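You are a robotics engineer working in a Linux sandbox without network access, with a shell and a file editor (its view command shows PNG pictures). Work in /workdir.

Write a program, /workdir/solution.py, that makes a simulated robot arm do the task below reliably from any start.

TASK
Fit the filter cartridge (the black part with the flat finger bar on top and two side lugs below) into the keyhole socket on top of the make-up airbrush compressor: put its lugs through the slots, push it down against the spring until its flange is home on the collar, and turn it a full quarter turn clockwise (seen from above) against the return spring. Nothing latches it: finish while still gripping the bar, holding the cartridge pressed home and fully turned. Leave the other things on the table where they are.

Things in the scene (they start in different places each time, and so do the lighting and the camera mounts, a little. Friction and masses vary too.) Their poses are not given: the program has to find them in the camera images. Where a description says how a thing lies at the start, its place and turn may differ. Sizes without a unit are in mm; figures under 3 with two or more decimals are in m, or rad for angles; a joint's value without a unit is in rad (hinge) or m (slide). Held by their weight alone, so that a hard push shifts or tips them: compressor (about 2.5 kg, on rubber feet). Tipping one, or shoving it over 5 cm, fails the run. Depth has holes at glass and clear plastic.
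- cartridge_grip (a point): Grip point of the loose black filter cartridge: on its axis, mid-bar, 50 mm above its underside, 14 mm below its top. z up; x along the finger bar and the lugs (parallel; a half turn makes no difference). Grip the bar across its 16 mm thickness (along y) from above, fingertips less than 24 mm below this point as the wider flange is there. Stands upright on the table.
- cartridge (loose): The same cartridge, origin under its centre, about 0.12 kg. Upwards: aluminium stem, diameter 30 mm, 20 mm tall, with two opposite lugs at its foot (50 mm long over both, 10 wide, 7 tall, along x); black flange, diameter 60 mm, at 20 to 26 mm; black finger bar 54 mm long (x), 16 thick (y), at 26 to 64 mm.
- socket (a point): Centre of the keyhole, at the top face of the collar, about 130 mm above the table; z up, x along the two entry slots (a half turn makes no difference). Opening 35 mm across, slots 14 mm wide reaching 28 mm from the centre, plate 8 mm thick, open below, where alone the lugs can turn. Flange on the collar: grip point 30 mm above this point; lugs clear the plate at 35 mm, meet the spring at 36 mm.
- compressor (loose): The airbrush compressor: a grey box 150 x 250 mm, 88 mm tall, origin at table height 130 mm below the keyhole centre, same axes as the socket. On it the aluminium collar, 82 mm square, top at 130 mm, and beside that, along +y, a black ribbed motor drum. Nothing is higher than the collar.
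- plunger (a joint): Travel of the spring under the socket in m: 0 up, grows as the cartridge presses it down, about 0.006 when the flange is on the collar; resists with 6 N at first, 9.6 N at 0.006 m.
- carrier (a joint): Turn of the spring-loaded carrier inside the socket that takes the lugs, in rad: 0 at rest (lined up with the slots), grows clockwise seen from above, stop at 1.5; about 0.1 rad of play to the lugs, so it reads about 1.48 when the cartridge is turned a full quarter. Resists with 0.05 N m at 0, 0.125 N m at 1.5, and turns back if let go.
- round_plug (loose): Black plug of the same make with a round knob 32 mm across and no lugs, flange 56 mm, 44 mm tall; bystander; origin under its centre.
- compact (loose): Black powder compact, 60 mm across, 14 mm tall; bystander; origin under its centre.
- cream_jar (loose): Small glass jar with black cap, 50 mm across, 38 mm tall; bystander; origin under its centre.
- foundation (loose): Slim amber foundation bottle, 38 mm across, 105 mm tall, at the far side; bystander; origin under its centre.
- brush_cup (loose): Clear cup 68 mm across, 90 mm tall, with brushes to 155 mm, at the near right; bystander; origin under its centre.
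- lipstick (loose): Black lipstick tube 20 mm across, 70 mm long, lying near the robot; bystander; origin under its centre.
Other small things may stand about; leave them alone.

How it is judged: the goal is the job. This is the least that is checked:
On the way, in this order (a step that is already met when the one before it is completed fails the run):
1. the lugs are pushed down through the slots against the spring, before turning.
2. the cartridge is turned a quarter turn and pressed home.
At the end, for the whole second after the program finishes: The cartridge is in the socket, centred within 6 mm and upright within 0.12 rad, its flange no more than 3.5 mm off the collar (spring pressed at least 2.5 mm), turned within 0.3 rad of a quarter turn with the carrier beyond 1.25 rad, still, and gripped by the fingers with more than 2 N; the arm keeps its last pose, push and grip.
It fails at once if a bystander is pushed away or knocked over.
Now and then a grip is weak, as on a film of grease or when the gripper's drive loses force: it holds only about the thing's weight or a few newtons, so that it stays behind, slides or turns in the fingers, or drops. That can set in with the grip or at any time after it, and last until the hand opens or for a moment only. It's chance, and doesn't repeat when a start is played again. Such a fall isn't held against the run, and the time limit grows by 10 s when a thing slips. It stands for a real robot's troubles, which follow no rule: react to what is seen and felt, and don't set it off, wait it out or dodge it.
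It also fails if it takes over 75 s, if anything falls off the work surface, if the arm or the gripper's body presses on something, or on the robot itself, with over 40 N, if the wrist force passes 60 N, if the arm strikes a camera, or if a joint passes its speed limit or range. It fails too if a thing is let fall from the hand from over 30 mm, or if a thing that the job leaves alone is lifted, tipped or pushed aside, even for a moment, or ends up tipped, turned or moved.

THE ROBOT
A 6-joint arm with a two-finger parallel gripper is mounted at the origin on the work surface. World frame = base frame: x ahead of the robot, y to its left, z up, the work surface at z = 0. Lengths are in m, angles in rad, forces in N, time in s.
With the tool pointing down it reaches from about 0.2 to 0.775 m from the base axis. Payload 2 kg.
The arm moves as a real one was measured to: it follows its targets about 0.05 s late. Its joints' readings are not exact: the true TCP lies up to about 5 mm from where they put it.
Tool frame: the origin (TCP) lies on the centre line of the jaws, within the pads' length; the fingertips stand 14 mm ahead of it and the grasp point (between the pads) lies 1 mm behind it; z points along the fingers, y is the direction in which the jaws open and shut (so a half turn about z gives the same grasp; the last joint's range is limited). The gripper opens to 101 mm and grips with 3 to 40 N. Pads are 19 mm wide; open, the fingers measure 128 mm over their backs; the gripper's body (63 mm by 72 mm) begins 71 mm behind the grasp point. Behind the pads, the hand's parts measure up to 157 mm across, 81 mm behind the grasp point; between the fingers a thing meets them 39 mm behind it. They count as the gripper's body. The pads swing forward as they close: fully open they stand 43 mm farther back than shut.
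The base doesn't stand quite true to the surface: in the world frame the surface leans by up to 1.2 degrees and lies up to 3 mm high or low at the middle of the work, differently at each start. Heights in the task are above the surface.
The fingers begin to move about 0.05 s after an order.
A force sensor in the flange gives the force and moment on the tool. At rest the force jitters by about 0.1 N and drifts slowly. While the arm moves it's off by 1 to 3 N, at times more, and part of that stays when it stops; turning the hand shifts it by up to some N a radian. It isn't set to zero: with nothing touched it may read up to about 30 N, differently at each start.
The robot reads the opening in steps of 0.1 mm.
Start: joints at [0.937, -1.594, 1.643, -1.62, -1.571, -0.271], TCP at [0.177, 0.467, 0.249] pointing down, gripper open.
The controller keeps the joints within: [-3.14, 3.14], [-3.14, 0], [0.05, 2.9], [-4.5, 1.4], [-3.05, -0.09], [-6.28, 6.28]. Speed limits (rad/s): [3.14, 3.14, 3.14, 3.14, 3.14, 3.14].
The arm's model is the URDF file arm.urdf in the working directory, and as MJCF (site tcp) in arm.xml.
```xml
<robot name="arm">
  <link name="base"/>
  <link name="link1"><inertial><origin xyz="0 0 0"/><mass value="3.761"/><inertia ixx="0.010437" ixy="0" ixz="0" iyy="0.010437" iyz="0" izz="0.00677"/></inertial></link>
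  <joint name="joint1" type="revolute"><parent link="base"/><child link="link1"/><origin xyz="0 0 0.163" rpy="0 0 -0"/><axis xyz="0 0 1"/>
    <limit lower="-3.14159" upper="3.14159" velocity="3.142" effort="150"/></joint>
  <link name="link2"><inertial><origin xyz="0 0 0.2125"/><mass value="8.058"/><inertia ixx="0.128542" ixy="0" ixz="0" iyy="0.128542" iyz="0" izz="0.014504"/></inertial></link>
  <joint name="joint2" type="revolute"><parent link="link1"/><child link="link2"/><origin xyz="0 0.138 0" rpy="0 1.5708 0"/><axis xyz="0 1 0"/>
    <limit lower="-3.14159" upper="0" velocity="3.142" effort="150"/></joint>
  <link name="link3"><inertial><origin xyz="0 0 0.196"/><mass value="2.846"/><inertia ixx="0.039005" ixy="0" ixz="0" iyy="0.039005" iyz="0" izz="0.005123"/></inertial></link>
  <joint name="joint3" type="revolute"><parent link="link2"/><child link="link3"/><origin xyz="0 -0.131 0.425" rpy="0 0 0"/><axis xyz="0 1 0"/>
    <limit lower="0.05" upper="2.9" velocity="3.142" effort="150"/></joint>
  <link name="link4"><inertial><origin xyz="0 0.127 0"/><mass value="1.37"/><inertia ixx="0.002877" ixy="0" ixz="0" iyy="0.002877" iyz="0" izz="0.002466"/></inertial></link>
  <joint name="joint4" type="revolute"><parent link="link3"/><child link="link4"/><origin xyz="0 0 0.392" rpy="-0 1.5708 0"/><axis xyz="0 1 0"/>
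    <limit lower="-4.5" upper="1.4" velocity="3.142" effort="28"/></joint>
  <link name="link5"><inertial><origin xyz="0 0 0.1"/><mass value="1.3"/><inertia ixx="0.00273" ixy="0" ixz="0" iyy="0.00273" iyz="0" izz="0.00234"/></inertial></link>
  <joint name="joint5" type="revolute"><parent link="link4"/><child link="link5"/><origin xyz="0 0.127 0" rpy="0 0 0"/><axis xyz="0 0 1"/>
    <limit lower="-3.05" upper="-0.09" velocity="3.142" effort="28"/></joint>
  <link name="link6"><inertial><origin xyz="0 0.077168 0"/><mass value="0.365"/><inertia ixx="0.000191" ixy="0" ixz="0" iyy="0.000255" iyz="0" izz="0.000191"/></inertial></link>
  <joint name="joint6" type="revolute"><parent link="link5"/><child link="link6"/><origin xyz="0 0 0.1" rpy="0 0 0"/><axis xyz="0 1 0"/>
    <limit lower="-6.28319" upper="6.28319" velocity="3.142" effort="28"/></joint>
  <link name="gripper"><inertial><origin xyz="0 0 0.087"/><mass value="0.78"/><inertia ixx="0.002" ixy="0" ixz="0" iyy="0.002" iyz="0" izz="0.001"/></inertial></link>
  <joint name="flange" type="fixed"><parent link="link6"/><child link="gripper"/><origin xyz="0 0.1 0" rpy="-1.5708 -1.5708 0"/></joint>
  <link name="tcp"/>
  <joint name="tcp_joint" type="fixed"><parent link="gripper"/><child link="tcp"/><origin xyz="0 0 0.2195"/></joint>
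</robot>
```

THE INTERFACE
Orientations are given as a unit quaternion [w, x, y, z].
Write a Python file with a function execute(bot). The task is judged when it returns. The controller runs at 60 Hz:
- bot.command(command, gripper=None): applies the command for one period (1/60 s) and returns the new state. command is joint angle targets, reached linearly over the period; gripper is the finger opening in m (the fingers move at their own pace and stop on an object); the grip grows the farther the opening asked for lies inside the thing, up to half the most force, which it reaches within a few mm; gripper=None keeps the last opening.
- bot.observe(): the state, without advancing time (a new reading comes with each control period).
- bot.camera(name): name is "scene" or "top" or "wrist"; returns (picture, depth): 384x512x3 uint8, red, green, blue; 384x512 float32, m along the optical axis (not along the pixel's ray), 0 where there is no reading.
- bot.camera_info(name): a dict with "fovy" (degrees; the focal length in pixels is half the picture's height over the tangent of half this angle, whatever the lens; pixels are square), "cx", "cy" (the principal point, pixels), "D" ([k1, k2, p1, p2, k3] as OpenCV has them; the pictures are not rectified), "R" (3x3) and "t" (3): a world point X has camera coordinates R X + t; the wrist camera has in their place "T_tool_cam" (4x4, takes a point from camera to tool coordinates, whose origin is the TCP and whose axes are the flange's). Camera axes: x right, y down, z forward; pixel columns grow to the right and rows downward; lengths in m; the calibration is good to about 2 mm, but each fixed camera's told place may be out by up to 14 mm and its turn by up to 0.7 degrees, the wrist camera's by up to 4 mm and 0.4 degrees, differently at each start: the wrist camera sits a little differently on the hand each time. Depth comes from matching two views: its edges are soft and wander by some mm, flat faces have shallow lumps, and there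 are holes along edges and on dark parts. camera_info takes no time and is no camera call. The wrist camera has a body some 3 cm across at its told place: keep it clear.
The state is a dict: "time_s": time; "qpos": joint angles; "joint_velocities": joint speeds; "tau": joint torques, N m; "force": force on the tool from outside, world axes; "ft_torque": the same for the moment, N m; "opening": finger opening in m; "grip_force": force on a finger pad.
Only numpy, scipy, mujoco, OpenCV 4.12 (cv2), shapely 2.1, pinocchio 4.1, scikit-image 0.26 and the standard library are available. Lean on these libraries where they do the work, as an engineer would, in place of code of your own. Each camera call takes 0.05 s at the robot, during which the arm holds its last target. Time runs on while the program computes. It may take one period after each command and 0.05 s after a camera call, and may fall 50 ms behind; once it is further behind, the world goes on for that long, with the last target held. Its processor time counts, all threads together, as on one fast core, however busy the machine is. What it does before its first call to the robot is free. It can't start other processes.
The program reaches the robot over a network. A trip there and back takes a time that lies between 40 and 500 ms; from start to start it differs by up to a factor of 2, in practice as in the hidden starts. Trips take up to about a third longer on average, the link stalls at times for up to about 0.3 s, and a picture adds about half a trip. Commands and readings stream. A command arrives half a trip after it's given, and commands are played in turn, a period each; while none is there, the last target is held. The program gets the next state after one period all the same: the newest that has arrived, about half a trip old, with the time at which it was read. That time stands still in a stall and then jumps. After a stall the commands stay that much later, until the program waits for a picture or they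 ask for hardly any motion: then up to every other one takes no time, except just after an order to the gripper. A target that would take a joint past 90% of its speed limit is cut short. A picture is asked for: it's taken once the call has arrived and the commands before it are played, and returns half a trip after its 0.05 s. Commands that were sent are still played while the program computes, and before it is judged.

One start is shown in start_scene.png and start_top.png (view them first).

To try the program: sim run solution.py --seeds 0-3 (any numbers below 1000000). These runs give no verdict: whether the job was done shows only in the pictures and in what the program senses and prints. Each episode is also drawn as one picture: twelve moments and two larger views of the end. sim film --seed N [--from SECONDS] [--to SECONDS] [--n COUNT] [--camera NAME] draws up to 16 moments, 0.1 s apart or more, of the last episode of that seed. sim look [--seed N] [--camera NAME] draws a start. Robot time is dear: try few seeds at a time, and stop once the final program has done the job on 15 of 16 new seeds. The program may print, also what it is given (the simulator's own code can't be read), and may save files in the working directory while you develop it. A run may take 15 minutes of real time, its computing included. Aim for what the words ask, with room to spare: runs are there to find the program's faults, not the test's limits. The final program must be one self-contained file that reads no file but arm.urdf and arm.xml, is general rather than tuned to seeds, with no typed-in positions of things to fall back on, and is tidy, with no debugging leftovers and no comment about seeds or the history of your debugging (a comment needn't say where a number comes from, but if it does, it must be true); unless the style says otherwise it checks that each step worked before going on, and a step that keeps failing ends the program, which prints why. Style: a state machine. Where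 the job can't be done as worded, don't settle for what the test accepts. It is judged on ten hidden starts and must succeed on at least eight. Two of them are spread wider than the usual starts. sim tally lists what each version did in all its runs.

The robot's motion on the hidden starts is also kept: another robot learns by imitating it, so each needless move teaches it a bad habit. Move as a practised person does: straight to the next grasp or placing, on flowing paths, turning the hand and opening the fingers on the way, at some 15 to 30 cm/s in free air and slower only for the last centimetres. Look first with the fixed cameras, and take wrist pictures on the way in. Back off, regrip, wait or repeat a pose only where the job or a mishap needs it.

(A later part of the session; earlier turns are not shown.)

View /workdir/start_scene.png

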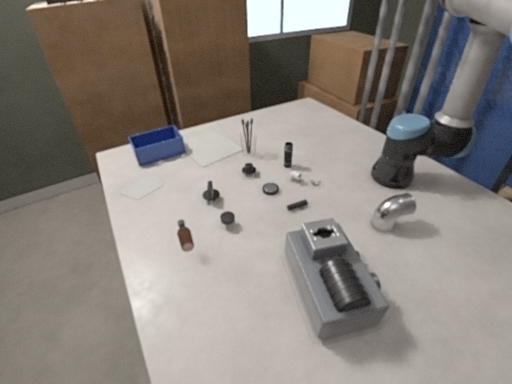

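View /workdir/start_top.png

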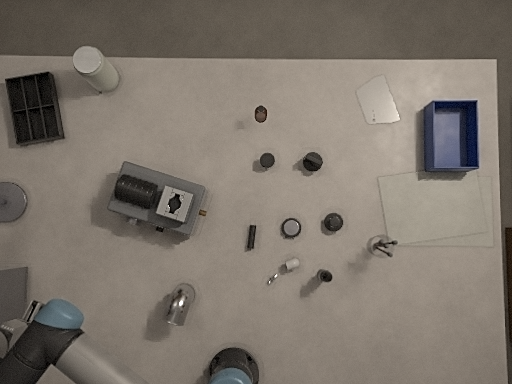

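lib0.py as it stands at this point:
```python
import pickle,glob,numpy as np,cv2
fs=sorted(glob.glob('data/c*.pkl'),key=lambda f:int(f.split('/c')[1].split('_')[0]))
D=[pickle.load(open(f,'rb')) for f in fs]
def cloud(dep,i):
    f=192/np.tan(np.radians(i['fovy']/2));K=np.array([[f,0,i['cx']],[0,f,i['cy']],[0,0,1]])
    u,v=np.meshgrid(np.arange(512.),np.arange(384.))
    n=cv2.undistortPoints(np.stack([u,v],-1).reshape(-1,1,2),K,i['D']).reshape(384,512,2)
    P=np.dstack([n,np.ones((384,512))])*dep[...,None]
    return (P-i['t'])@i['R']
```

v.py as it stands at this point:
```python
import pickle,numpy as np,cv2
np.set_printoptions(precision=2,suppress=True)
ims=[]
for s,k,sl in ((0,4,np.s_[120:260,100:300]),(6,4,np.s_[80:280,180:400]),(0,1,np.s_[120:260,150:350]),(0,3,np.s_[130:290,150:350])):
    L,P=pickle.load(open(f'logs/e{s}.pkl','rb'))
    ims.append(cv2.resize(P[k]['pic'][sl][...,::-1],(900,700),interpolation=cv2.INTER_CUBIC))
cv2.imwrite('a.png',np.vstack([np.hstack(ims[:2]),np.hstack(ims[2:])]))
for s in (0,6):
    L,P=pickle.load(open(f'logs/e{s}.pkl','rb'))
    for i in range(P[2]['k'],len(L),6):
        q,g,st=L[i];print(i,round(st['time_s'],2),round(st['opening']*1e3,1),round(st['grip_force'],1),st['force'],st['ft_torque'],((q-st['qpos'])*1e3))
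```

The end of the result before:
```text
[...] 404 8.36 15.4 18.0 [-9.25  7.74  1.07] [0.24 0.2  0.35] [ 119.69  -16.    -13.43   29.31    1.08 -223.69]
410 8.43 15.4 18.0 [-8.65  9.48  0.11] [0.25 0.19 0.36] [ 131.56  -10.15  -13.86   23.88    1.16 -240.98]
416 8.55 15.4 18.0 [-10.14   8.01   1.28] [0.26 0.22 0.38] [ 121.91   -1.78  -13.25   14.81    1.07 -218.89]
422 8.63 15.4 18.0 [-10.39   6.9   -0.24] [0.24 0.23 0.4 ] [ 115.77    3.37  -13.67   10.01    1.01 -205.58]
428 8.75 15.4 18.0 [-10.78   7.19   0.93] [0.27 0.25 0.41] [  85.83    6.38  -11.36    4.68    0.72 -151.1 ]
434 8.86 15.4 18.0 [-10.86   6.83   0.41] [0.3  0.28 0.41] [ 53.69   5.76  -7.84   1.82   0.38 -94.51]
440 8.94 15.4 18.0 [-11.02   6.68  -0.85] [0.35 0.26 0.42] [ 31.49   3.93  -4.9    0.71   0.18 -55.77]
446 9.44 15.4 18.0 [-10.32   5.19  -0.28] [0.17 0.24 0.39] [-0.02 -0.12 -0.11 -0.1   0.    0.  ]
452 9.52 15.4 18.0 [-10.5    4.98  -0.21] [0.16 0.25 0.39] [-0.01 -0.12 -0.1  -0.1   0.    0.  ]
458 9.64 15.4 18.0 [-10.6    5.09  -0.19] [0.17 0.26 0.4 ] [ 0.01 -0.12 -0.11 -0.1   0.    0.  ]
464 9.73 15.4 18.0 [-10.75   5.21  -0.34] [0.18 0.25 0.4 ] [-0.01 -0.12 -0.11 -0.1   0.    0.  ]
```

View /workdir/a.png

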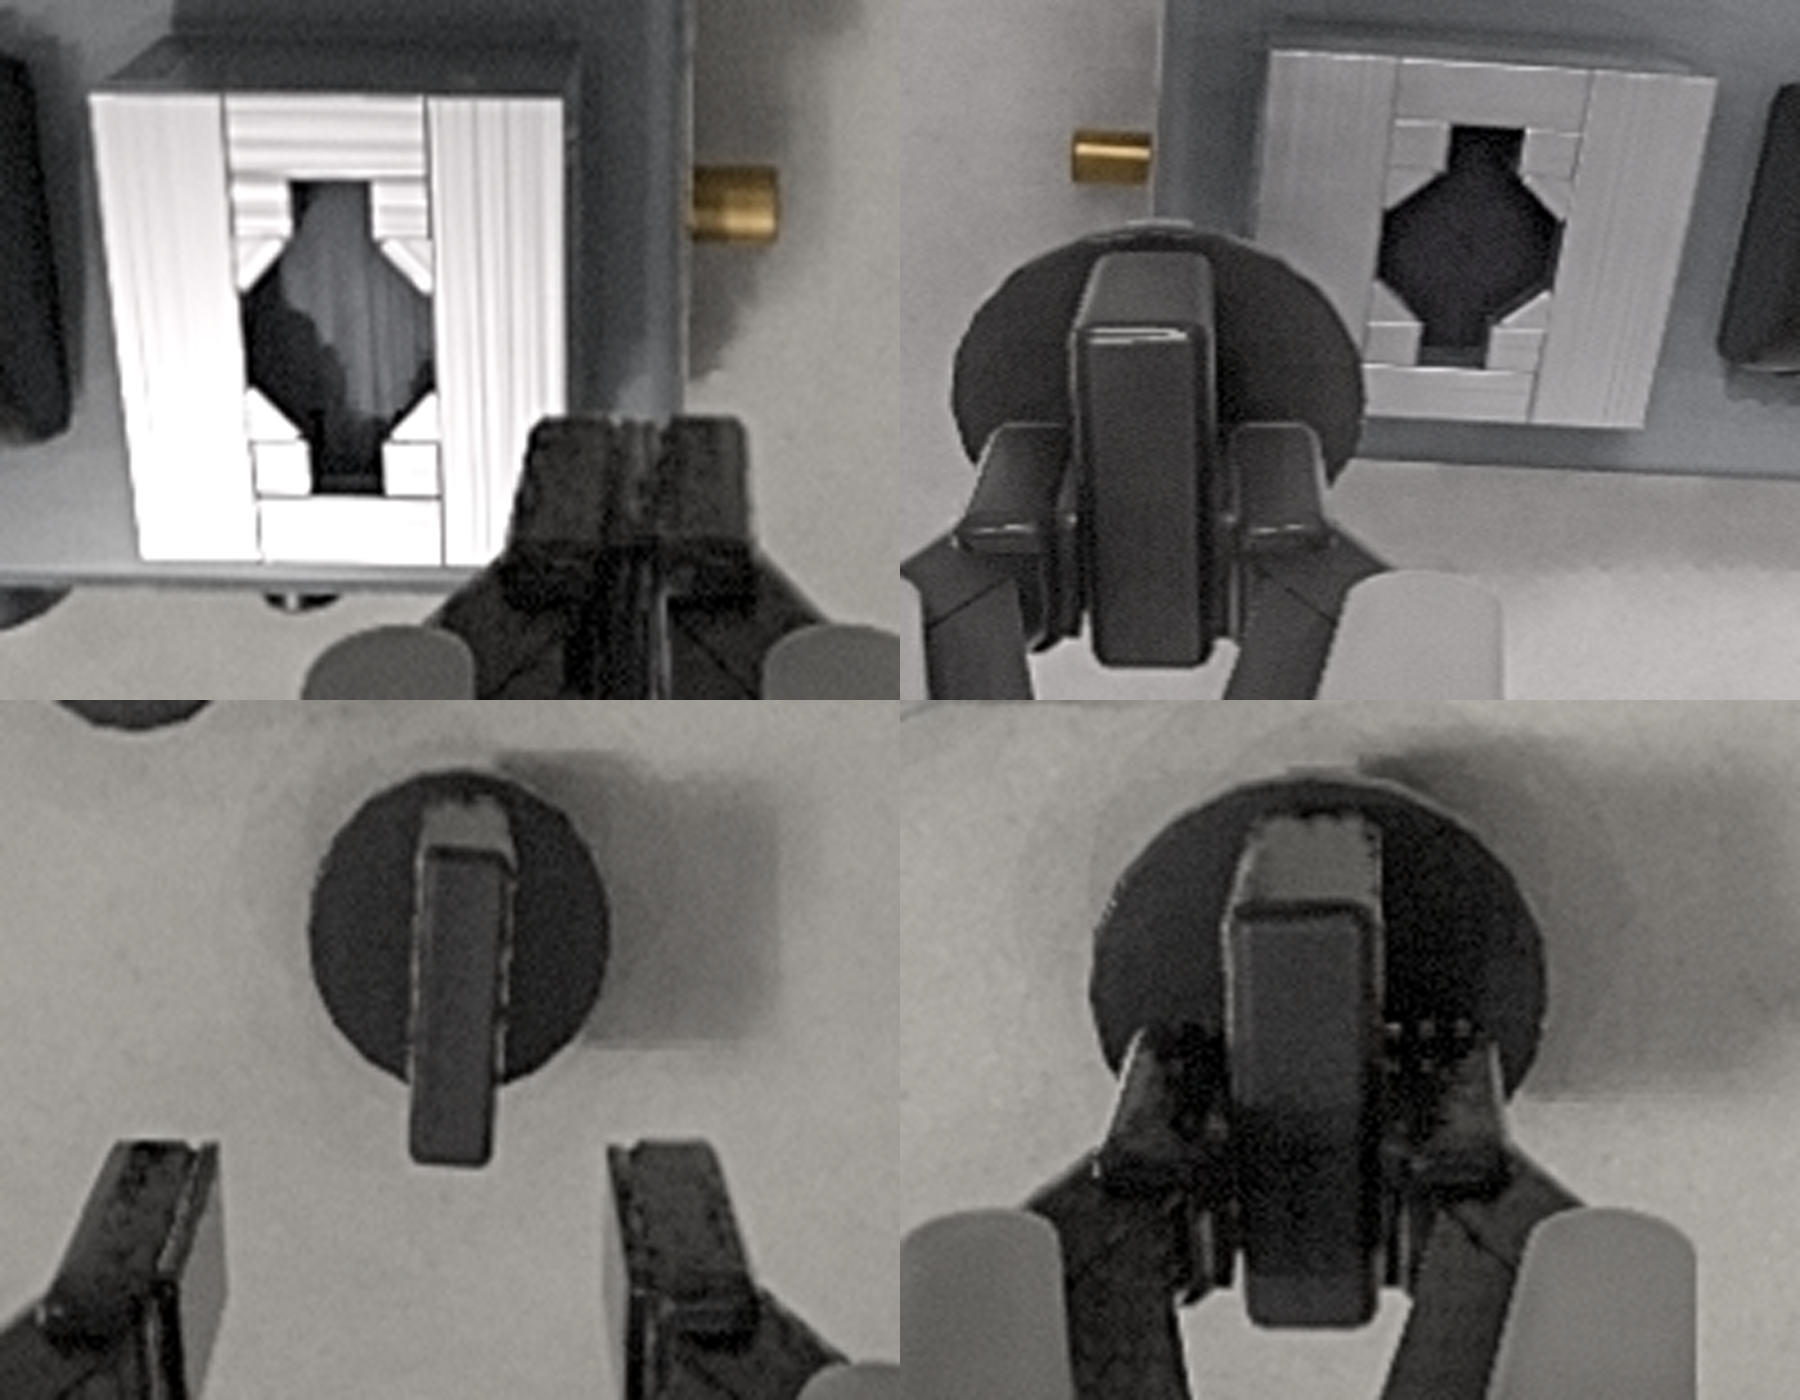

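```bash
cd /workdir; cat > parts/c_fine.py <<'E'

# ---------------------------------------------------------------- measuring with the wrist camera

def along_edge(start, end, bright_side, spacing=0.001):
    """Points on a straight edge, each with the direction to its bright side, as rows of six."""
    count = max(2, int(np.linalg.norm(np.subtract(end, start)) / spacing))
    return np.c_[np.linspace(start, end, count), np.tile(bright_side, (count, 1))]


def fit_outline(view, outline, place, spread, search):
    """Fit an outline (rows of point and bright-side direction) to the picture's edges.

    place(x) is the outline's frame for parameters x, expected within about `spread` of zero;
    `search` is how many pixels off it may be. Returns x and the share of points on an edge.
    """
    def pixels(x, nudge=0.0):
        return view.project(apply(place(x), outline[:, :3] + nudge * outline[:, 3:]))

    x = np.zeros(len(spread))
    normals = pixels(x, 0.001) - pixels(x)
    normals /= np.linalg.norm(normals, axis=1, keepdims=True)

    soft = cv2.GaussianBlur(np.log(view.gray + 20), (0, 0), 1.5)
    slope_v, slope_u = np.gradient(soft)
    shifts = np.mgrid[-search:search + 1, -search:search + 1].reshape(2, -1).T
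    u, v = np.moveaxis(pixels(x).round().astype(int) + shifts[:, None], -1, 0)
    u, v = u.clip(0, soft.shape[1] - 1), v.clip(0, soft.shape[0] - 1)
    votes = np.tanh((slope_u[v, u] * normals[:, 0] + slope_v[v, u] * normals[:, 1]) / 0.08).sum(1)
    seen = pixels(x) + shifts[votes.argmax()]

    for reach in (4, 3, 2):
        offsets = np.arange(-reach, reach + 0.1, 0.25)
        probes = seen[:, None] + offsets[:, None] * normals[:, None]
        profile = ndimage.map_coordinates(view.gray, np.moveaxis(probes, -1, 0)[::-1], order=1, mode="nearest")
        rise = ndimage.gaussian_filter1d(profile, 3, axis=1, order=1, mode="nearest") * 4
        peak = rise.argmax(1)
        sharp = (rise.max(1) > 3) & (peak > 1) & (peak < len(offsets) - 2)
        edges = seen + offsets[peak, None] * normals

        def misses(x):
            return ((pixels(x) - edges) * normals).sum(1)

        x = least_squares(lambda x: np.r_[misses(x) * sharp / 0.7, x / spread], x,
                          loss="soft_l1" if reach == 4 else "cauchy", x_scale=spread, max_nfev=8).x
        seen = pixels(x)
    return x, np.mean(sharp & (np.abs(misses(x)) < 1.2))


def fingertip_reach(opening):
    """How far the fingertips stand ahead of the TCP; they swing back as the jaws open."""
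    sine = FINGER_SHUT_SINE + opening / 2 / FINGER_LINK
    return FINGERTIP - FINGER_LINK * (np.sqrt(1 - FINGER_SHUT_SINE ** 2) - np.sqrt(1 - sine ** 2))


def fingertip_offset(view, hand, opening):
    """Where the open fingertips appear, less where they are, in the hand's frame; None if unclear."""
    z, half, edges = -fingertip_reach(opening), PAD_WIDTH / 2, []
    for side in (-1, 1):
        y = side * opening / 2
        edges.append(along_edge((half, y + side * 0.003, z), (half, y + side * 0.010, z), (1, 0, 0), 0.0005))
        edges.append(along_edge((half - 0.002, y, z), (0.002 - half, y, z), (0, -side, 0)))
    offset, share = fit_outline(view, np.vstack(edges), lambda x: hand @ pose(x), np.full(3, 0.003), 12)
    return offset, share


def keyhole_outline():
    """The keyhole's rim: an eight-sided opening with a slot at each end."""
    slot, corner = SLOT_WIDTH / 2, HOLE_RADIUS * np.tan(np.pi / 8)
    quarter = np.array([(SLOT_REACH, slot), (HOLE_RADIUS + corner - slot, slot), (corner, HOLE_RADIUS)])
    half = np.vstack([quarter, quarter[::-1] * (-1, 1)])
    corners = np.c_[np.vstack([half, -half]), np.zeros(12)]
    edges = []
    for start, end in zip(corners, np.roll(corners, -1, axis=0)):
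        step = (end - start) / np.linalg.norm(end - start)
        edges.append(along_edge(start + 0.0015 * step, end - 0.0015 * step, np.cross(step, UP)))
    return np.vstack(edges)


def measure_socket(view, cloud, guess):
    """Pose of the keyhole near a guess that has the right tilt; None if it is not seen."""
    local = apply(np.linalg.inv(guess), cloud[view.valid])
    top = local[(np.abs(local[:, :2]).max(1) < COLLAR_SIDE / 2) & (np.abs(local[:, 2]) < 0.012), 2]
    if len(top) < 500:
        return None
    socket = guess @ pose((0, 0, np.median(top)))
    for search in (36, 3):
        x, share = fit_outline(view, keyhole_outline(), lambda x: socket @ upright((x[0], x[1], 0), x[2]),
                               np.array([0.03, 0.03, 0.15]), search)
        socket = socket @ upright((x[0], x[1], 0), x[2])
        local = apply(np.linalg.inv(socket), cloud[view.valid])
        plate = ((np.abs(local[:, :2]).max(1) < COLLAR_SIDE / 2 - 0.004) & (np.abs(local[:, 2]) < 0.005)
                 & (np.abs(local[:, 1]) > HOLE_RADIUS + 0.004))
        if plate.sum() < 200:
            return None
        socket = socket @ pose((0, 0, np.median(local[plate, 2])))
    return socket, share, x


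def cartridge_distance(points):
    """Signed distance to the cartridge's surface from points in its frame."""
    x, y, z = np.abs(points[:, 0]), np.abs(points[:, 1]), points[:, 2]
    radius = np.hypot(x, y)

    def solid(bottom, top, *sides):
        beyond = np.array([*sides, np.maximum(bottom - z, z - top)])
        return np.linalg.norm(np.maximum(beyond, 0), axis=0) + np.minimum(beyond.max(0), 0)

    return np.min([solid(0, FLANGE_TOP, radius - STEM_RADIUS),
                   solid(0, LUG_SIZE[2], x - LUG_SIZE[0] / 2, y - LUG_SIZE[1] / 2),
                   solid(FLANGE_BOTTOM, FLANGE_TOP, radius - FLANGE_RADIUS),
                   solid(FLANGE_BOTTOM, BAR_TOP, x - BAR_LENGTH / 2, y - BAR_THICKNESS / 2)], axis=0)


def fit_cartridge(points, place, spread, steps=20):
    """Fit the cartridge's shape to points; returns its frame and the share of points on it."""
    points = points[::max(1, len(points) // 600)]

    def distances(x):
        return cartridge_distance(apply(np.linalg.inv(place(x)), points))

    x = np.zeros(len(spread))
    for scale in (0.004, 0.0012):
        x = least_squares(lambda x: np.r_[distances(x) / scale, x / spread], x,
                          loss="cauchy", x_scale=spread, max_nfev=steps).x
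    return place(x), np.mean(np.abs(distances(x)) < 0.002)


def flange_outline(view, cartridge, front_only=False):
    """The flange's outline as this camera sees it, without the part behind the bar."""
    eye = apply(np.linalg.inv(cartridge), view.camera[:3, 3])
    angle = np.linspace(-np.pi, np.pi, 90, endpoint=False)
    outward = np.c_[np.cos(angle), np.sin(angle), np.zeros(90)]
    rim = FLANGE_RADIUS * outward
    rim[:, 2] = np.where(outward @ eye > FLANGE_RADIUS, FLANGE_BOTTOM, FLANGE_TOP)
    keep = (np.abs(rim[:, 1]) > BAR_THICKNESS / 2) & ((rim[:, 0] > -0.004) | (not front_only))
    return np.c_[rim, outward][keep]


def centre_on_flange(view, cartridge, front_only=False):
    """Sharpen a cartridge's sideways position on its flange's outline, where that is clear."""
    x, share = fit_outline(view, flange_outline(view, cartridge, front_only),
                           lambda x: cartridge @ pose((*x, 0)), np.full(2, 0.003), 5)
    return (cartridge @ pose((*x, 0)) if share > 0.5 else cartridge), x, share


def measure_standing(view, cloud, guess):
    """Pose of an upright cartridge near a guess that has the right tilt and height, or None."""
    local = apply(np.linalg.inv(guess), cloud)
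    near = view.valid & (np.linalg.norm(local[..., :2], axis=-1) < 0.09)
    best, best_share = None, 0.0
    for bar in blobs(near & (np.abs(local[..., 2] - BAR_TOP) < 0.009), 200):
        yaw, (length, width) = long_axis(local[bar])
        if not (0.011 < length < 0.02 and width < 0.008):
            continue
        start = guess @ upright((*np.median(local[bar][:, :2], axis=0), 0), yaw)
        points = cloud[near]
        own = apply(np.linalg.inv(start), points)
        points = points[(np.linalg.norm(own[:, :2], axis=1) < FLANGE_RADIUS + 0.006)
                        & (own[:, 2] > FLANGE_BOTTOM) & (own[:, 2] < BAR_TOP + 0.012)]
        found, share = fit_cartridge(points, lambda x: start @ upright(x[:3], x[3]), np.array([0.01, 0.01, 0.01, 0.3]))
        if share > best_share:
            best, best_share = found, share
    return None if best is None else (*centre_on_flange(view, best), best_share)


def measure_held(view, cloud, hand, expected):
    """The cartridge's frame in the hand's; it can have slid and swung between the pads."""
    local = apply(np.linalg.inv(hand), cloud[view.valid])
    x, y, z = local.T
    finger = (np.abs(y) > BAR_THICKNESS / 2 - 0.002) & (np.abs(x) < PAD_WIDTH / 2 + 0.005) | \
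             (np.abs(y) > BAR_THICKNESS / 2 - 0.002) & (z > 0.0)
    points = local[(np.abs(x) < 0.05) & (np.abs(y) < FLANGE_RADIUS) & (z > -0.055) & (z < 0.03) & ~finger]
    if len(points) < 300:
        return None
    held, share = fit_cartridge(points, lambda x: pose(x[:3], (0, x[3], 0)) @ expected, np.array([0.01, 0.002, 0.01, 0.2]))
    raw = held
    held, x, s2 = centre_on_flange(view, hand @ held, front_only=True)
    return np.linalg.inv(hand) @ held, share, raw, x, s2

E
cat > parts/k.py <<'E'
FREE_SPEED=.3;TURN_LEVER=.17;ACCELERATION=.7;SMOOTHING=8
FINGERTIP=.014;PAD_WIDTH=.019;FINGER_LINK=.055;FINGER_SHUT_SINE=.059
STEM_RADIUS=.015;LUG_SIZE=(.05,.01,.007)
E
cat > off.py <<'E'
import pickle,time
for f in ('a_head','k','b_top','c_fine','d_arm'): exec(open(f'parts/{f}.py').read())
np.set_printoptions(precision=2,suppress=True,linewidth=170)
class FB:
    def __init__(s,d): s.d=d
    def camera_info(s,n): return s.d[n+'_i']
    def observe(s): return s.d['s']
from lib0 import D
arm=Arm(FB(D[0]))
def wv(p,off=np.zeros(3)):
    H=arm.frame(p['q']); return View(Lens(p['info']),p['pic'],p['depth'],H@pose(-off)@POINTING_DOWN@p['info']['T_tool_cam']),H
E
cat > v.py <<'E'
from off import *
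O=[]
for d in D:
    v,H=wv(dict(q=d['s']['qpos'],pic=d['wrist'][0],depth=d['wrist'][1],info=d['wrist_i']))
    o,s=fingertip_offset(v,H,d['s']['opening']);O.append(o)
    l=apply(np.linalg.inv(H),v.cloud()[v.valid]); m=(np.abs(l[:,1])>.053)&(np.abs(l[:,1])<.061)&(l[:,2]<.05)&(l[:,2]>.02)&(np.abs(l[:,0])<.02)
    print(o*1e3,round(s,2),'face x',np.median(l[m,0])*1e3)
print(np.mean(O,0)*1e3,np.std(O,0)*1e3)
for sd in (0,1,6):
    L,P=pickle.load(open(f'logs/e{sd}.pkl','rb'))
    v,H=wv(P[1]);t=time.process_time();o,s=fingertip_offset(v,H,.045);print(sd,'off',o*1e3,s,time.process_time()-t)
    v,H=wv(P[1],o);c=v.cloud();S=fit_surface(c[v.valid&(np.abs(c[...,2])<.03)][::7])
    t=time.process_time();r=measure_standing(v,c,S@pose((*H[:2,3],0)));print(' stand',r[0][:3,3]*1e3,(np.linalg.inv(S)@r[0])[2,3]*1e3,np.degrees(yaw_of(r[0])),r[1]*1e3,r[2:],time.process_time()-t)
    if sd==1: continue
    v,H=wv(P[2],o);c=v.cloud();S2=fit_surface(c[v.valid&(np.abs(c[...,2])<.03)][::7]);print(S[:3,2]*57,S2[:3,2]*57)
    r=measure_standing(v,c,S@pose((*H[:2,3],0)))
    if r:print(' stand',r[0][:3,3]*1e3,(np.linalg.inv(S)@r[0])[2,3]*1e3,np.degrees(yaw_of(r[0])),r[1]*1e3,r[2:])
    for k in (3,4,5):
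        v,H=wv(P[k],o);c=v.cloud();t=time.process_time()
        r=measure_held(v,c,H,pose((0,0,-.05)))
        if r: print(' held',r[0][:3,3]*1e3,np.degrees(r[0][0,2]),r[1],r[2][:3,3]*1e3,r[3]*1e3,r[4],time.process_time()-t)
        if k>3:
            S2=fit_surface(c[v.valid&(np.abs(c[...,2])<.03)][::7]);t=time.process_time()
            g={0:(.523,.14,-27),6:(.506,.228,-4)}[sd]
            r=measure_socket(v,c,S2@upright((g[0],g[1],.13),np.radians(g[2])))
            print(' sock',r[0][:3,3]*1e3,(np.linalg.inv(S2)@r[0])[2,3]*1e3,np.degrees(yaw_of(r[0])),r[1],r[2]*1e3,S2[:3,2]*57,time.process_time()-t)
            im=cv2.resize(P[k]['pic'][...,::-1],None,fx=4,fy=4,interpolation=cv2.INTER_CUBIC)
            for p in v.project(apply(r[0],keyhole_outline()[:,:3])): cv2.circle(im,(p*4+1.5).round().astype(int),1,(0,0,255),-1)
            cv2.imwrite(f's{sd}.png',im[300:1100,500:1600])
cv2.imwrite('a.png',np.vstack([cv2.imread('s0.png'),cv2.imread('s6.png')]))
E
OMP_NUM_THREADS=1 python v.py
```

View /workdir/a.png

```text
[-1.5  -1.86  4.14] 0.98 face x 7.904214059796577
[-1.03  2.02  2.9 ] 0.96 face x 8.153414662649128
[-2.69 -1.12  1.94] 0.98 face x 7.2784577186480455
[-1.13 -1.79  0.5 ] 0.68 face x 10.747891035191248
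[ 0.74 -0.89 -0.84] 0.98 face x 10.33098110082814
[ 2.85 -1.82  0.31] 0.95 face x 12.488481266741235
[-1.42 -0.1   1.54] 0.68 face x 10.024469340877085
[0.67 0.52 3.37] 0.96 face x 10.286802595820932
[-6.05  5.7  -6.85] 0.61 face x 9.349265531763628
[-1.22 -1.01 -0.11] 0.66 face x 9.170261402171754
[-1.98  1.9   0.54] 0.96 face x 7.321302725034117
[-2.93 -1.88  1.04] 0.98 face x 6.751025691670797
[-1.31 -0.03  0.71] [2.1  2.18 2.68]
0 off [-1.3  -1.71  4.14] 0.9137931034482759 0.010493574000000061
 stand [ 471.74 -227.29    1.07] -0.3503988007954699 -152.59885598179838 [ 0.09 -1.37] (np.float64(0.7631578947368421), np.float64(0.9487179487179487)) 0.033215651999999984
[-0.07 -0.52 57.  ] [-0.05 -0.62 57.  ]
 stand [ 471.39 -228.03    1.04] -0.37398604069620356 -154.39509170200463 [ 1.18 -0.61] (np.float64(0.5263157894736842), np.float64(0.7596774193548387))
 held [ 19.47  -0.31 -54.79] -1.5682399906788178 0.5525040387722132 [ 23.27   2.91 -54.68] [-3.8  -3.22] 0.5476190476190477 0.03987891599999993
 held [-16.16  -3.95 -45.12] -2.143218623292612 0.706777316735823 [-16.16  -3.95 -45.12] [-1.61 -2.66] 0.23809523809523808 0.033368631999999954
 sock [526.49 151.59 136.22] 130.4742790742572 -28.918399323199353 1.0 [ 0.13 -0.05 -1.19] [-0.39 -1.05 56.99] 0.07711543899999995
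 held [-54.37  -2.57 -12.44] 57.24454309179561 0.6863572433192686 [-54.37  -2.57 -12.44] [7.07 1.24] 0.35714285714285715 0.0438611069999999
 sock [526.45 151.7  136.19] 130.45572361354456 -28.888800661295512 1.0 [ 0.12 -0.07  1.25] [-0.37 -1.05 56.99] 0.06890531599999994
1 off [0.68 1.29 6.55] 0.8793103448275862 0.011084973999999859
 stand [ 552.88 -253.27   -3.21] -0.4762318469167361 163.63165521029725 [ 0.59 -0.08] (np.float64(0.6578947368421053), np.float64(0.9170731707317074)) 0.03137235199999999
6 off [ 0.84 -1.87  5.52] 0.9310344827586207 0.010096673999999917
 stand [567.43 -63.67   2.5 ] -0.21635340553910215 109.09303789103123 [-0.49 -0.28] (np.float64(0.5131578947368421), np.float64(0.9393939393939394)) 0.028912320999999963
[ 0.5  -0.08 57.  ] [ 0.5  -0.06 57.  ]
 stand [566.64 -62.75   2.3 ] -0.4263207891205328 107.19294596884261 [-1.23  0.2 ] (np.float64(0.5), np.float64(0.7472))
 held [  3.49   0.6  -56.39] 0.13111450970082283 0.8744186046511628 [  5.42   0.59 -56.39] [-1.93  0.01] 0.8333333333333334 0.027384170000000152
 held [  3.63   0.39 -56.3 ] 0.3363193839214531 0.9469320066334992 [  5.09   0.63 -56.31] [-1.47 -0.23] 0.8333333333333334 0.02895768100000007
 sock [509.97 235.89 134.79] 130.09624196680488 -8.337393253933861 1.0 [-0.06 -0.05  2.82] [ 0.37 -0.29 57.  ] 0.07781665900000001
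 held [  3.62   0.4  -56.27] 0.35062199268281197 0.9484193011647255 [  5.15   0.81 -56.27] [-1.53 -0.41] 0.8333333333333334 0.026983760000000023
 sock [509.93 235.97 134.89] 130.19561678219907 -8.34492322911091 1.0 [-0.04 -0.05  2.44] [ 0.37 -0.29 57.  ] 0.06347043500000016
```

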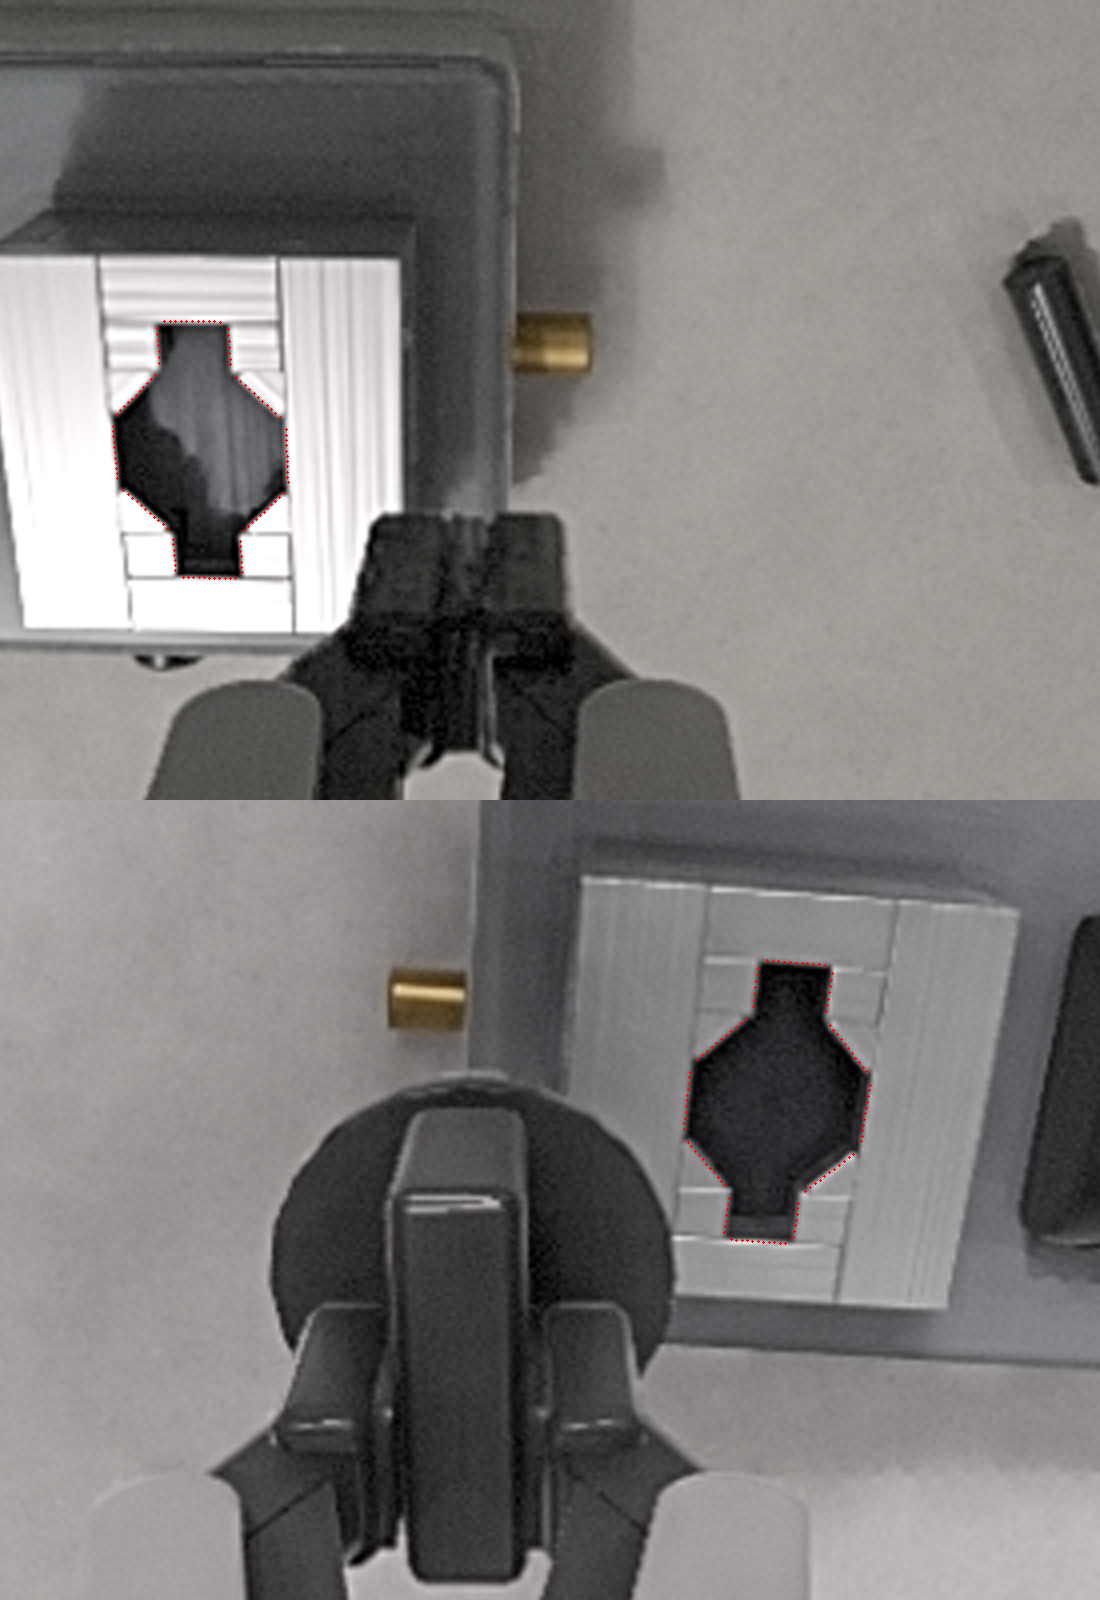

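```bash
cd /workdir; cat > v.py <<'E'
from off import *
ims=[];cl=[]
def dots(im,v,P,c):
    for p in v.project(P): cv2.circle(im,(p*4+1.5).round().astype(int),1,c,-1)
for sd in (0,1,6):
    L,P=pickle.load(open(f'logs/e{sd}.pkl','rb'))
    v,H=wv(P[1]);o,s=fingertip_offset(v,H,.045)
    l=apply(np.linalg.inv(H),v.cloud()[v.valid]);m=(np.abs(l[:,1])>.025)&(np.abs(l[:,1])<.032)&(l[:,2]<.06)&(l[:,2]>-.02)&(np.abs(l[:,0])<.03)
    a=np.full((700,700,3),255,'u1')
    for p in l[m]: cv2.circle(a,(int(350+p[0]*1e4),int(500-p[2]*1e4)),1,(0,0,255) if p[1]>0 else (255,0,0),-1)
    cv2.line(a,(445,0),(445,700),0);cv2.line(a,(0,500),(700,500),0);cl.append(a)
    v,H=wv(P[1],o);c=v.cloud();S=fit_surface(c[v.valid&(np.abs(c[...,2])<.03)][::7])
    r=measure_standing(v,c,S@pose((*H[:2,3],0)))
    im=cv2.resize(P[1]['pic'][...,::-1],None,fx=4,fy=4,interpolation=cv2.INTER_CUBIC)
    dots(im,v,apply(r[0],flange_outline(v,r[0])[:,:3]),(0,0,255))
    z=-fingertip_reach(.045)
    for s in(-1,1):
        dots(im,v,apply(H,np.linspace((.0095,s*.0225,z),(-.0095,s*.0225,z),15)),(0,255,0))
        dots(im,v,apply(H,np.linspace((.0095,s*.0225,z),(.0095,s*.0345,z),15)),(0,255,0))
    ims.append(im[330:1150,600:1300])
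cv2.imwrite('a.png',np.vstack([np.hstack(ims),np.hstack(cl)]))
E
OMP_NUM_THREADS=1 python v.py
```

View /workdir/a.png

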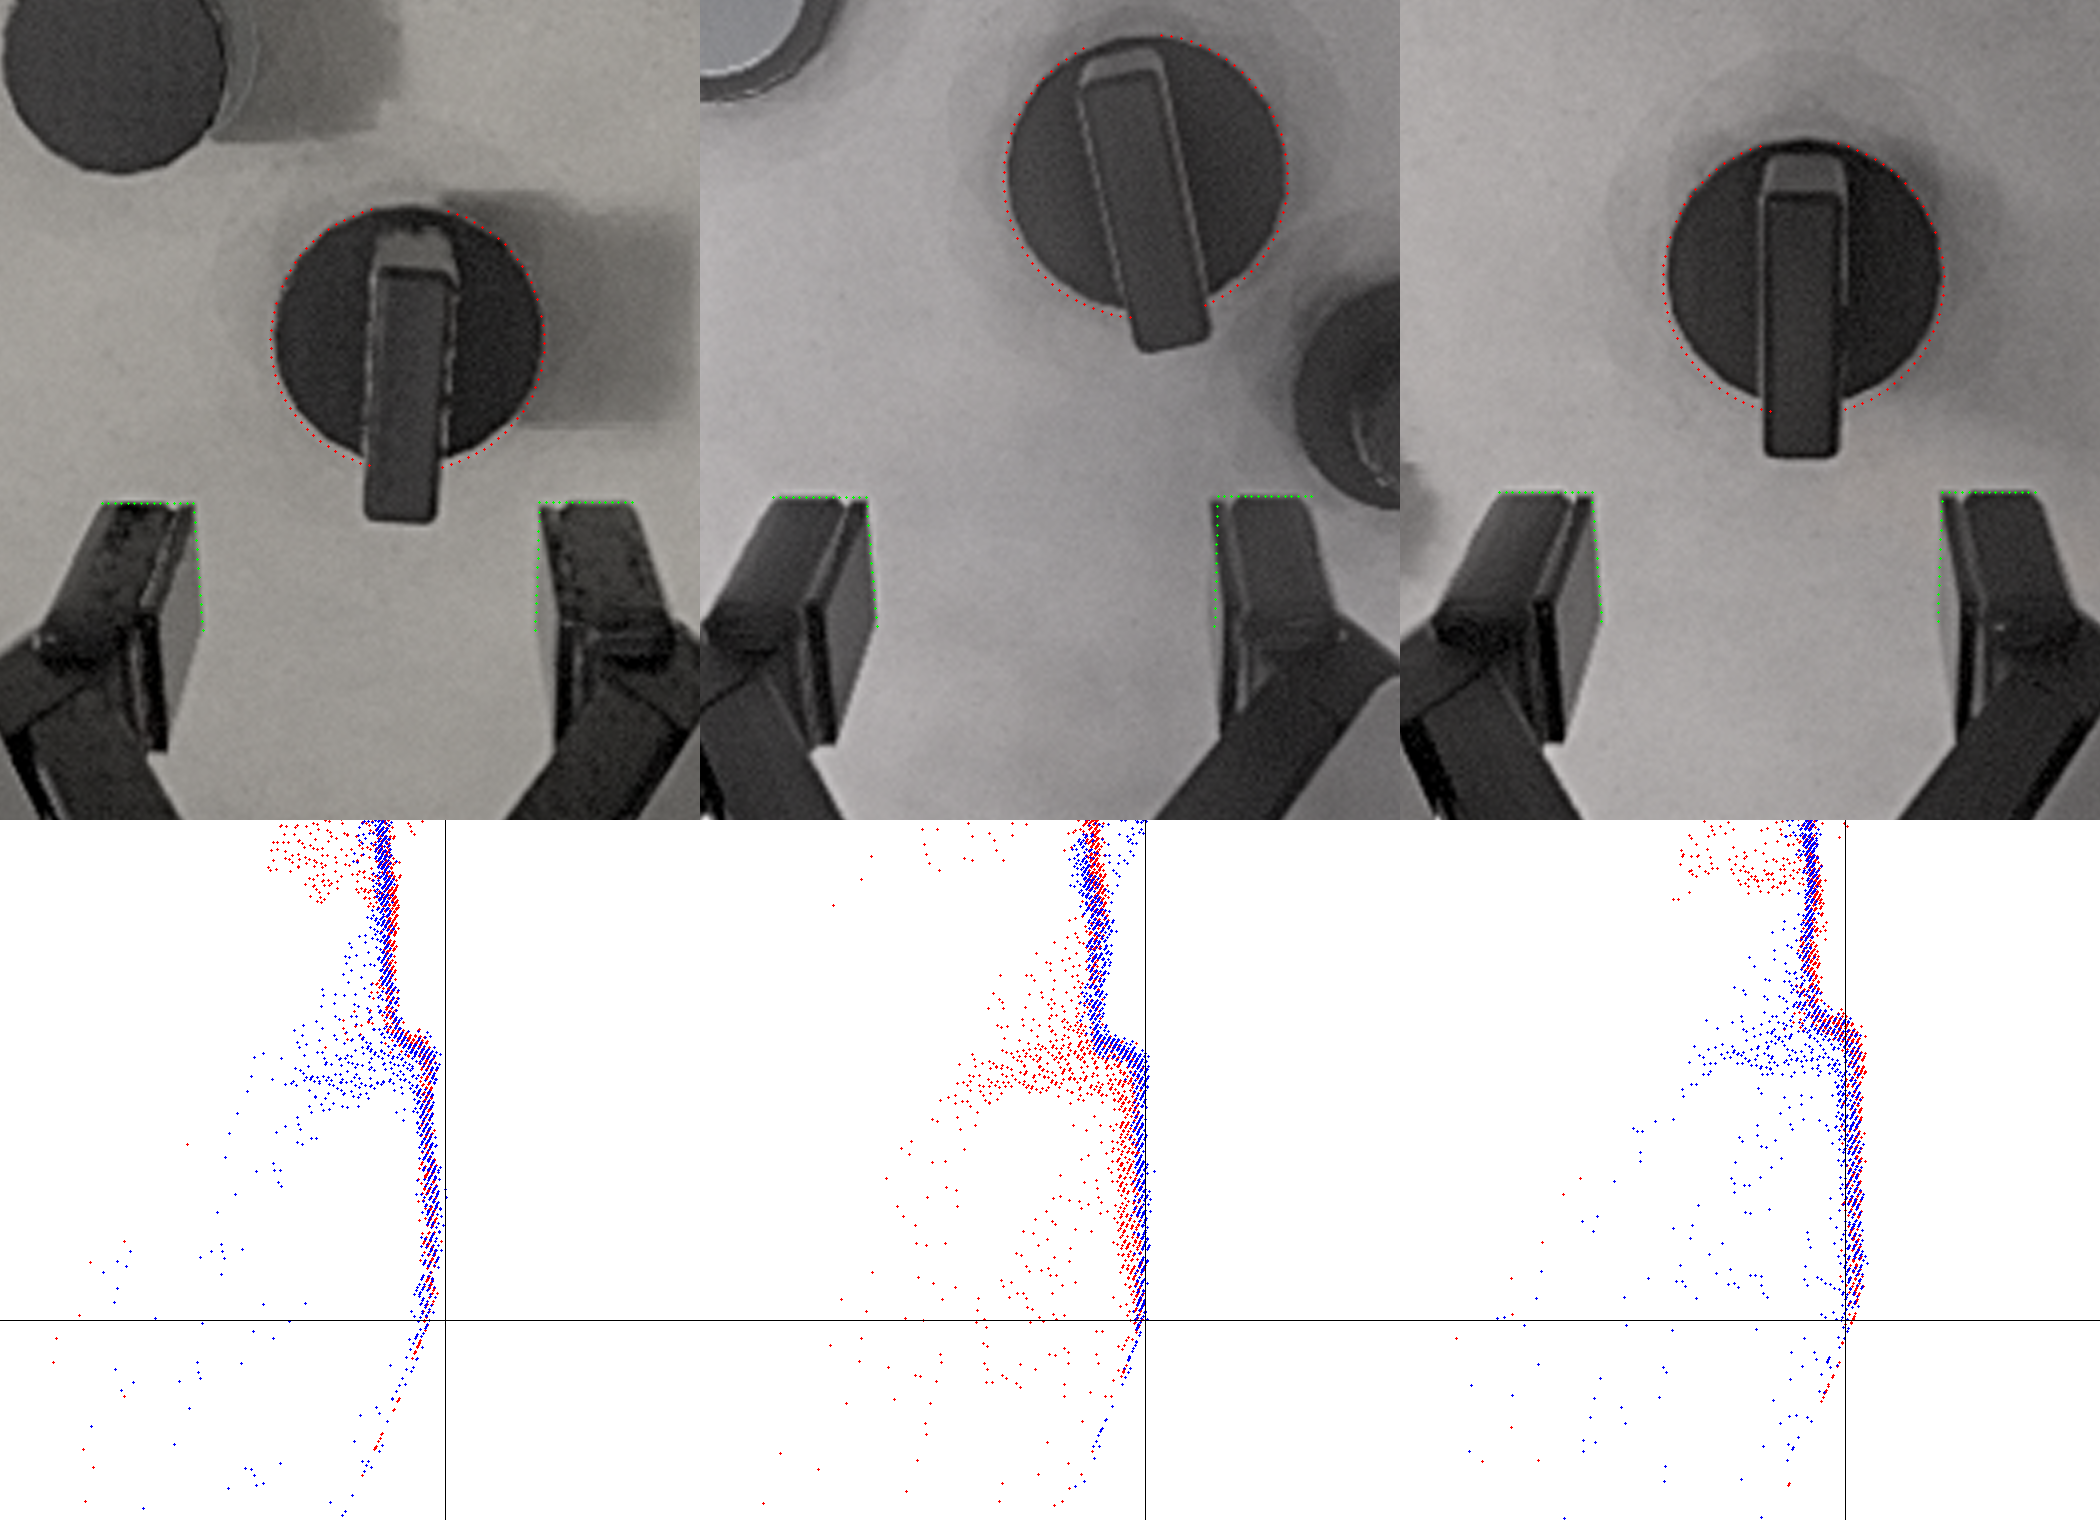

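```bash
cd /workdir; python - <<'E'
import re
s=open('parts/c_fine.py').read()
a=s.index('def fingertip_offset');b=s.index('def keyhole_outline')
s=s[:a]+'''def fingertip_offset(view, hand, opening):
    """Where the open fingertips appear, less where they are, in the hand's frame.

    Depth gives the fingers' front faces, the outline gives the rest. What is unclear stays zero.
    """
    tip, front = -fingertip_reach(opening), PAD_WIDTH / 2
    x, y, z = apply(np.linalg.inv(hand), view.cloud()[view.valid]).T
    face = ((np.abs(np.abs(y) - opening / 2 - 0.006) < 0.004) & (np.abs(z - tip - 0.016) < 0.007)
            & (np.abs(x - front) < 0.007))
    if face.sum() < 50:
        return np.zeros(3)
    ahead = np.percentile(x[face], 65) - front
    edges = []
    for side in (-1, 1):
        inner, outer = side * opening / 2, side * (opening / 2 + FINGER_THICKNESS)
        edges += [along_edge((front, inner + side * 0.003, tip), (front, outer - side * 0.003, tip), (1, 0, 0), 0.0004),
                  along_edge((front - 0.002, inner, tip), (0.002 - front, inner, tip), (0, -side, 0), 0.002),
                  along_edge((front, outer, tip + 0.003), (front, outer + side * 0.002, tip + 0.02), (0, side, 0))]
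    (aside, above), share = fit_outline(view, np.vstack(edges), lambda x: hand @ pose((ahead, *x)), np.full(2, 0.004), 12)
    print('   tips',np.round([ahead*1e3,aside*1e3,above*1e3,share],2))
    return np.array([ahead, aside, above - TIP_ROUNDING] if share > 0.45 else [ahead, 0, 0])


'''+s[b:]
s=s.replace("edges = seen + offsets[peak, None] * normals","edges = seen + (offsets[peak, None] + GLARE) * normals")
s=s.replace("FLANGE_RADIUS * outward","(FLANGE_RADIUS - FLANGE_INSET) * outward").replace("FLANGE_BOTTOM, FLANGE_TOP)\n    keep","FLANGE_BOTTOM + 0.001, FLANGE_TOP - 0.001)\n    keep")
open('parts/c_fine.py','w').write(s)
E
echo "GLARE=.35;FLANGE_INSET=.0002;FINGER_THICKNESS=.011;TIP_ROUNDING=.0015" >> parts/k.py
cat > v.py <<'E'
import off
from off import *
O=[]
for d in D:
    v,H=wv(dict(q=d['s']['qpos'],pic=d['wrist'][0],depth=d['wrist'][1],info=d['wrist_i']))
    O.append(fingertip_offset(v,H,d['s']['opening']))
print(np.mean(O,0)*1e3,np.std(O,0)*1e3)
for sd in (0,1,6):
    L,P=pickle.load(open(f'logs/e{sd}.pkl','rb'))
    v,H=wv(P[1]);o=fingertip_offset(v,H,.045)
    v,H=wv(P[1],o);c=v.cloud();S=fit_surface(c[v.valid&(np.abs(c[...,2])<.03)][::7])
    for ins in (0,.0002,.0004,.0006):
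      off.FLANGE_INSET=ins
      r=measure_standing(v,c,S@pose((*H[:2,3],0)));print(' stand',r[0][:3,3]*1e3,r[1]*1e3,r[2:])
for ins in (0,.0002,.0004,.0006):
    off.FLANGE_INSET=ins
    v,H=wv(P[4],o);r=measure_held(v,v.cloud(),H,pose((0,0,-.05)));print(' held',r[0][:3,3]*1e3,np.degrees(r[0][0,2]),r[1],r[2][:3,3]*1e3,r[3]*1e3,r[4])
v,H=wv(P[1],o);c=v.cloud();r=measure_standing(v,c,S@pose((*H[:2,3],0)));print(apply(np.linalg.inv(arm.frame(P[2]['q'])),r[0][:3,3])*1e3)
E
OMP_NUM_THREADS=1 python v.py
```

```text
   tips [-1.31 -1.9   4.06  0.79]
   tips [-0.74  1.87  2.98  0.82]
   tips [-1.82 -1.18  1.95  0.79]
   tips [ 1.69 -0.8   4.6   0.72]
   tips [ 1.17 -0.94 -0.64  0.83]
   tips [ 3.31 -1.74  0.    0.82]
   tips [ 1.05 -1.98  5.05  0.69]
   tips [1.11 0.3  3.61 0.74]
   tips [0.19 0.66 3.46 0.83]
   tips [ 0.19 -2.41  2.7   0.68]
   tips [-1.77  1.88  0.46  0.81]
   tips [-2.34 -1.92  1.25  0.82]
[ 0.06 -0.68  0.96] [1.63 1.44 1.77]
   tips [-1.31 -1.75  3.83  0.79]
 stand [ 472.35 -226.97    2.92] [-0.6   0.18] (np.float64(1.0), np.float64(0.9592760180995475))
 stand [ 472.35 -226.96    2.92] [-0.61  0.17] (np.float64(1.0), np.float64(0.9592760180995475))
 stand [ 472.33 -226.96    2.92] [-0.59  0.16] (np.float64(1.0), np.float64(0.9592760180995475))
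 stand [ 472.31 -226.96    2.92] [-0.57  0.15] (np.float64(1.0), np.float64(0.9592760180995475))
   tips [-0.52  1.85  3.56  0.78]
 stand [ 554.16 -254.59    1.23] [ 0.11 -1.03] (np.float64(0.9868421052631579), np.float64(0.9252032520325203))
 stand [ 554.24 -254.62    1.22] [ 0.02 -1.01] (np.float64(0.9868421052631579), np.float64(0.9252032520325203))
 stand [ 554.28 -254.65    1.22] [-0.02 -1.  ] (np.float64(0.9868421052631579), np.float64(0.9252032520325203))
 stand [ 554.29 -254.65    1.22] [-0.04 -1.  ] (np.float64(0.9868421052631579), np.float64(0.9252032520325203))
   tips [ 1.07 -1.91  5.64  0.79]
 stand [567.25 -63.03   3.88] [ 0.41 -0.36] (np.float64(0.9868421052631579), np.float64(0.9393939393939394))
 stand [567.2  -62.88   3.88] [ 0.57 -0.35] (np.float64(0.9868421052631579), np.float64(0.9393939393939394))
 stand [567.19 -62.85   3.88] [ 0.6  -0.35] (np.float64(0.9868421052631579), np.float64(0.9393939393939394))
 stand [567.18 -62.82   3.88] [ 0.63 -0.35] (np.float64(0.9868421052631579), np.float64(0.9393939393939394))
 held [  3.92   0.38 -54.93] 0.23427820709338804 0.9560761346998536 [  4.97   0.69 -54.94] [-1.05 -0.31] 1.0
 held [  4.22   0.35 -54.94] 0.23427820709338804 0.9560761346998536 [  4.97   0.69 -54.94] [-0.76 -0.34] 1.0
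 held [  4.49   0.32 -54.94] 0.23427820709338804 0.9560761346998536 [  4.97   0.69 -54.94] [-0.48 -0.37] 1.0
 held [  4.8    0.34 -54.94] 0.23427820709338804 0.9560761346998536 [  4.97   0.69 -54.94] [-0.17 -0.36] 1.0
[  4.86   3.61 -54.36]
```

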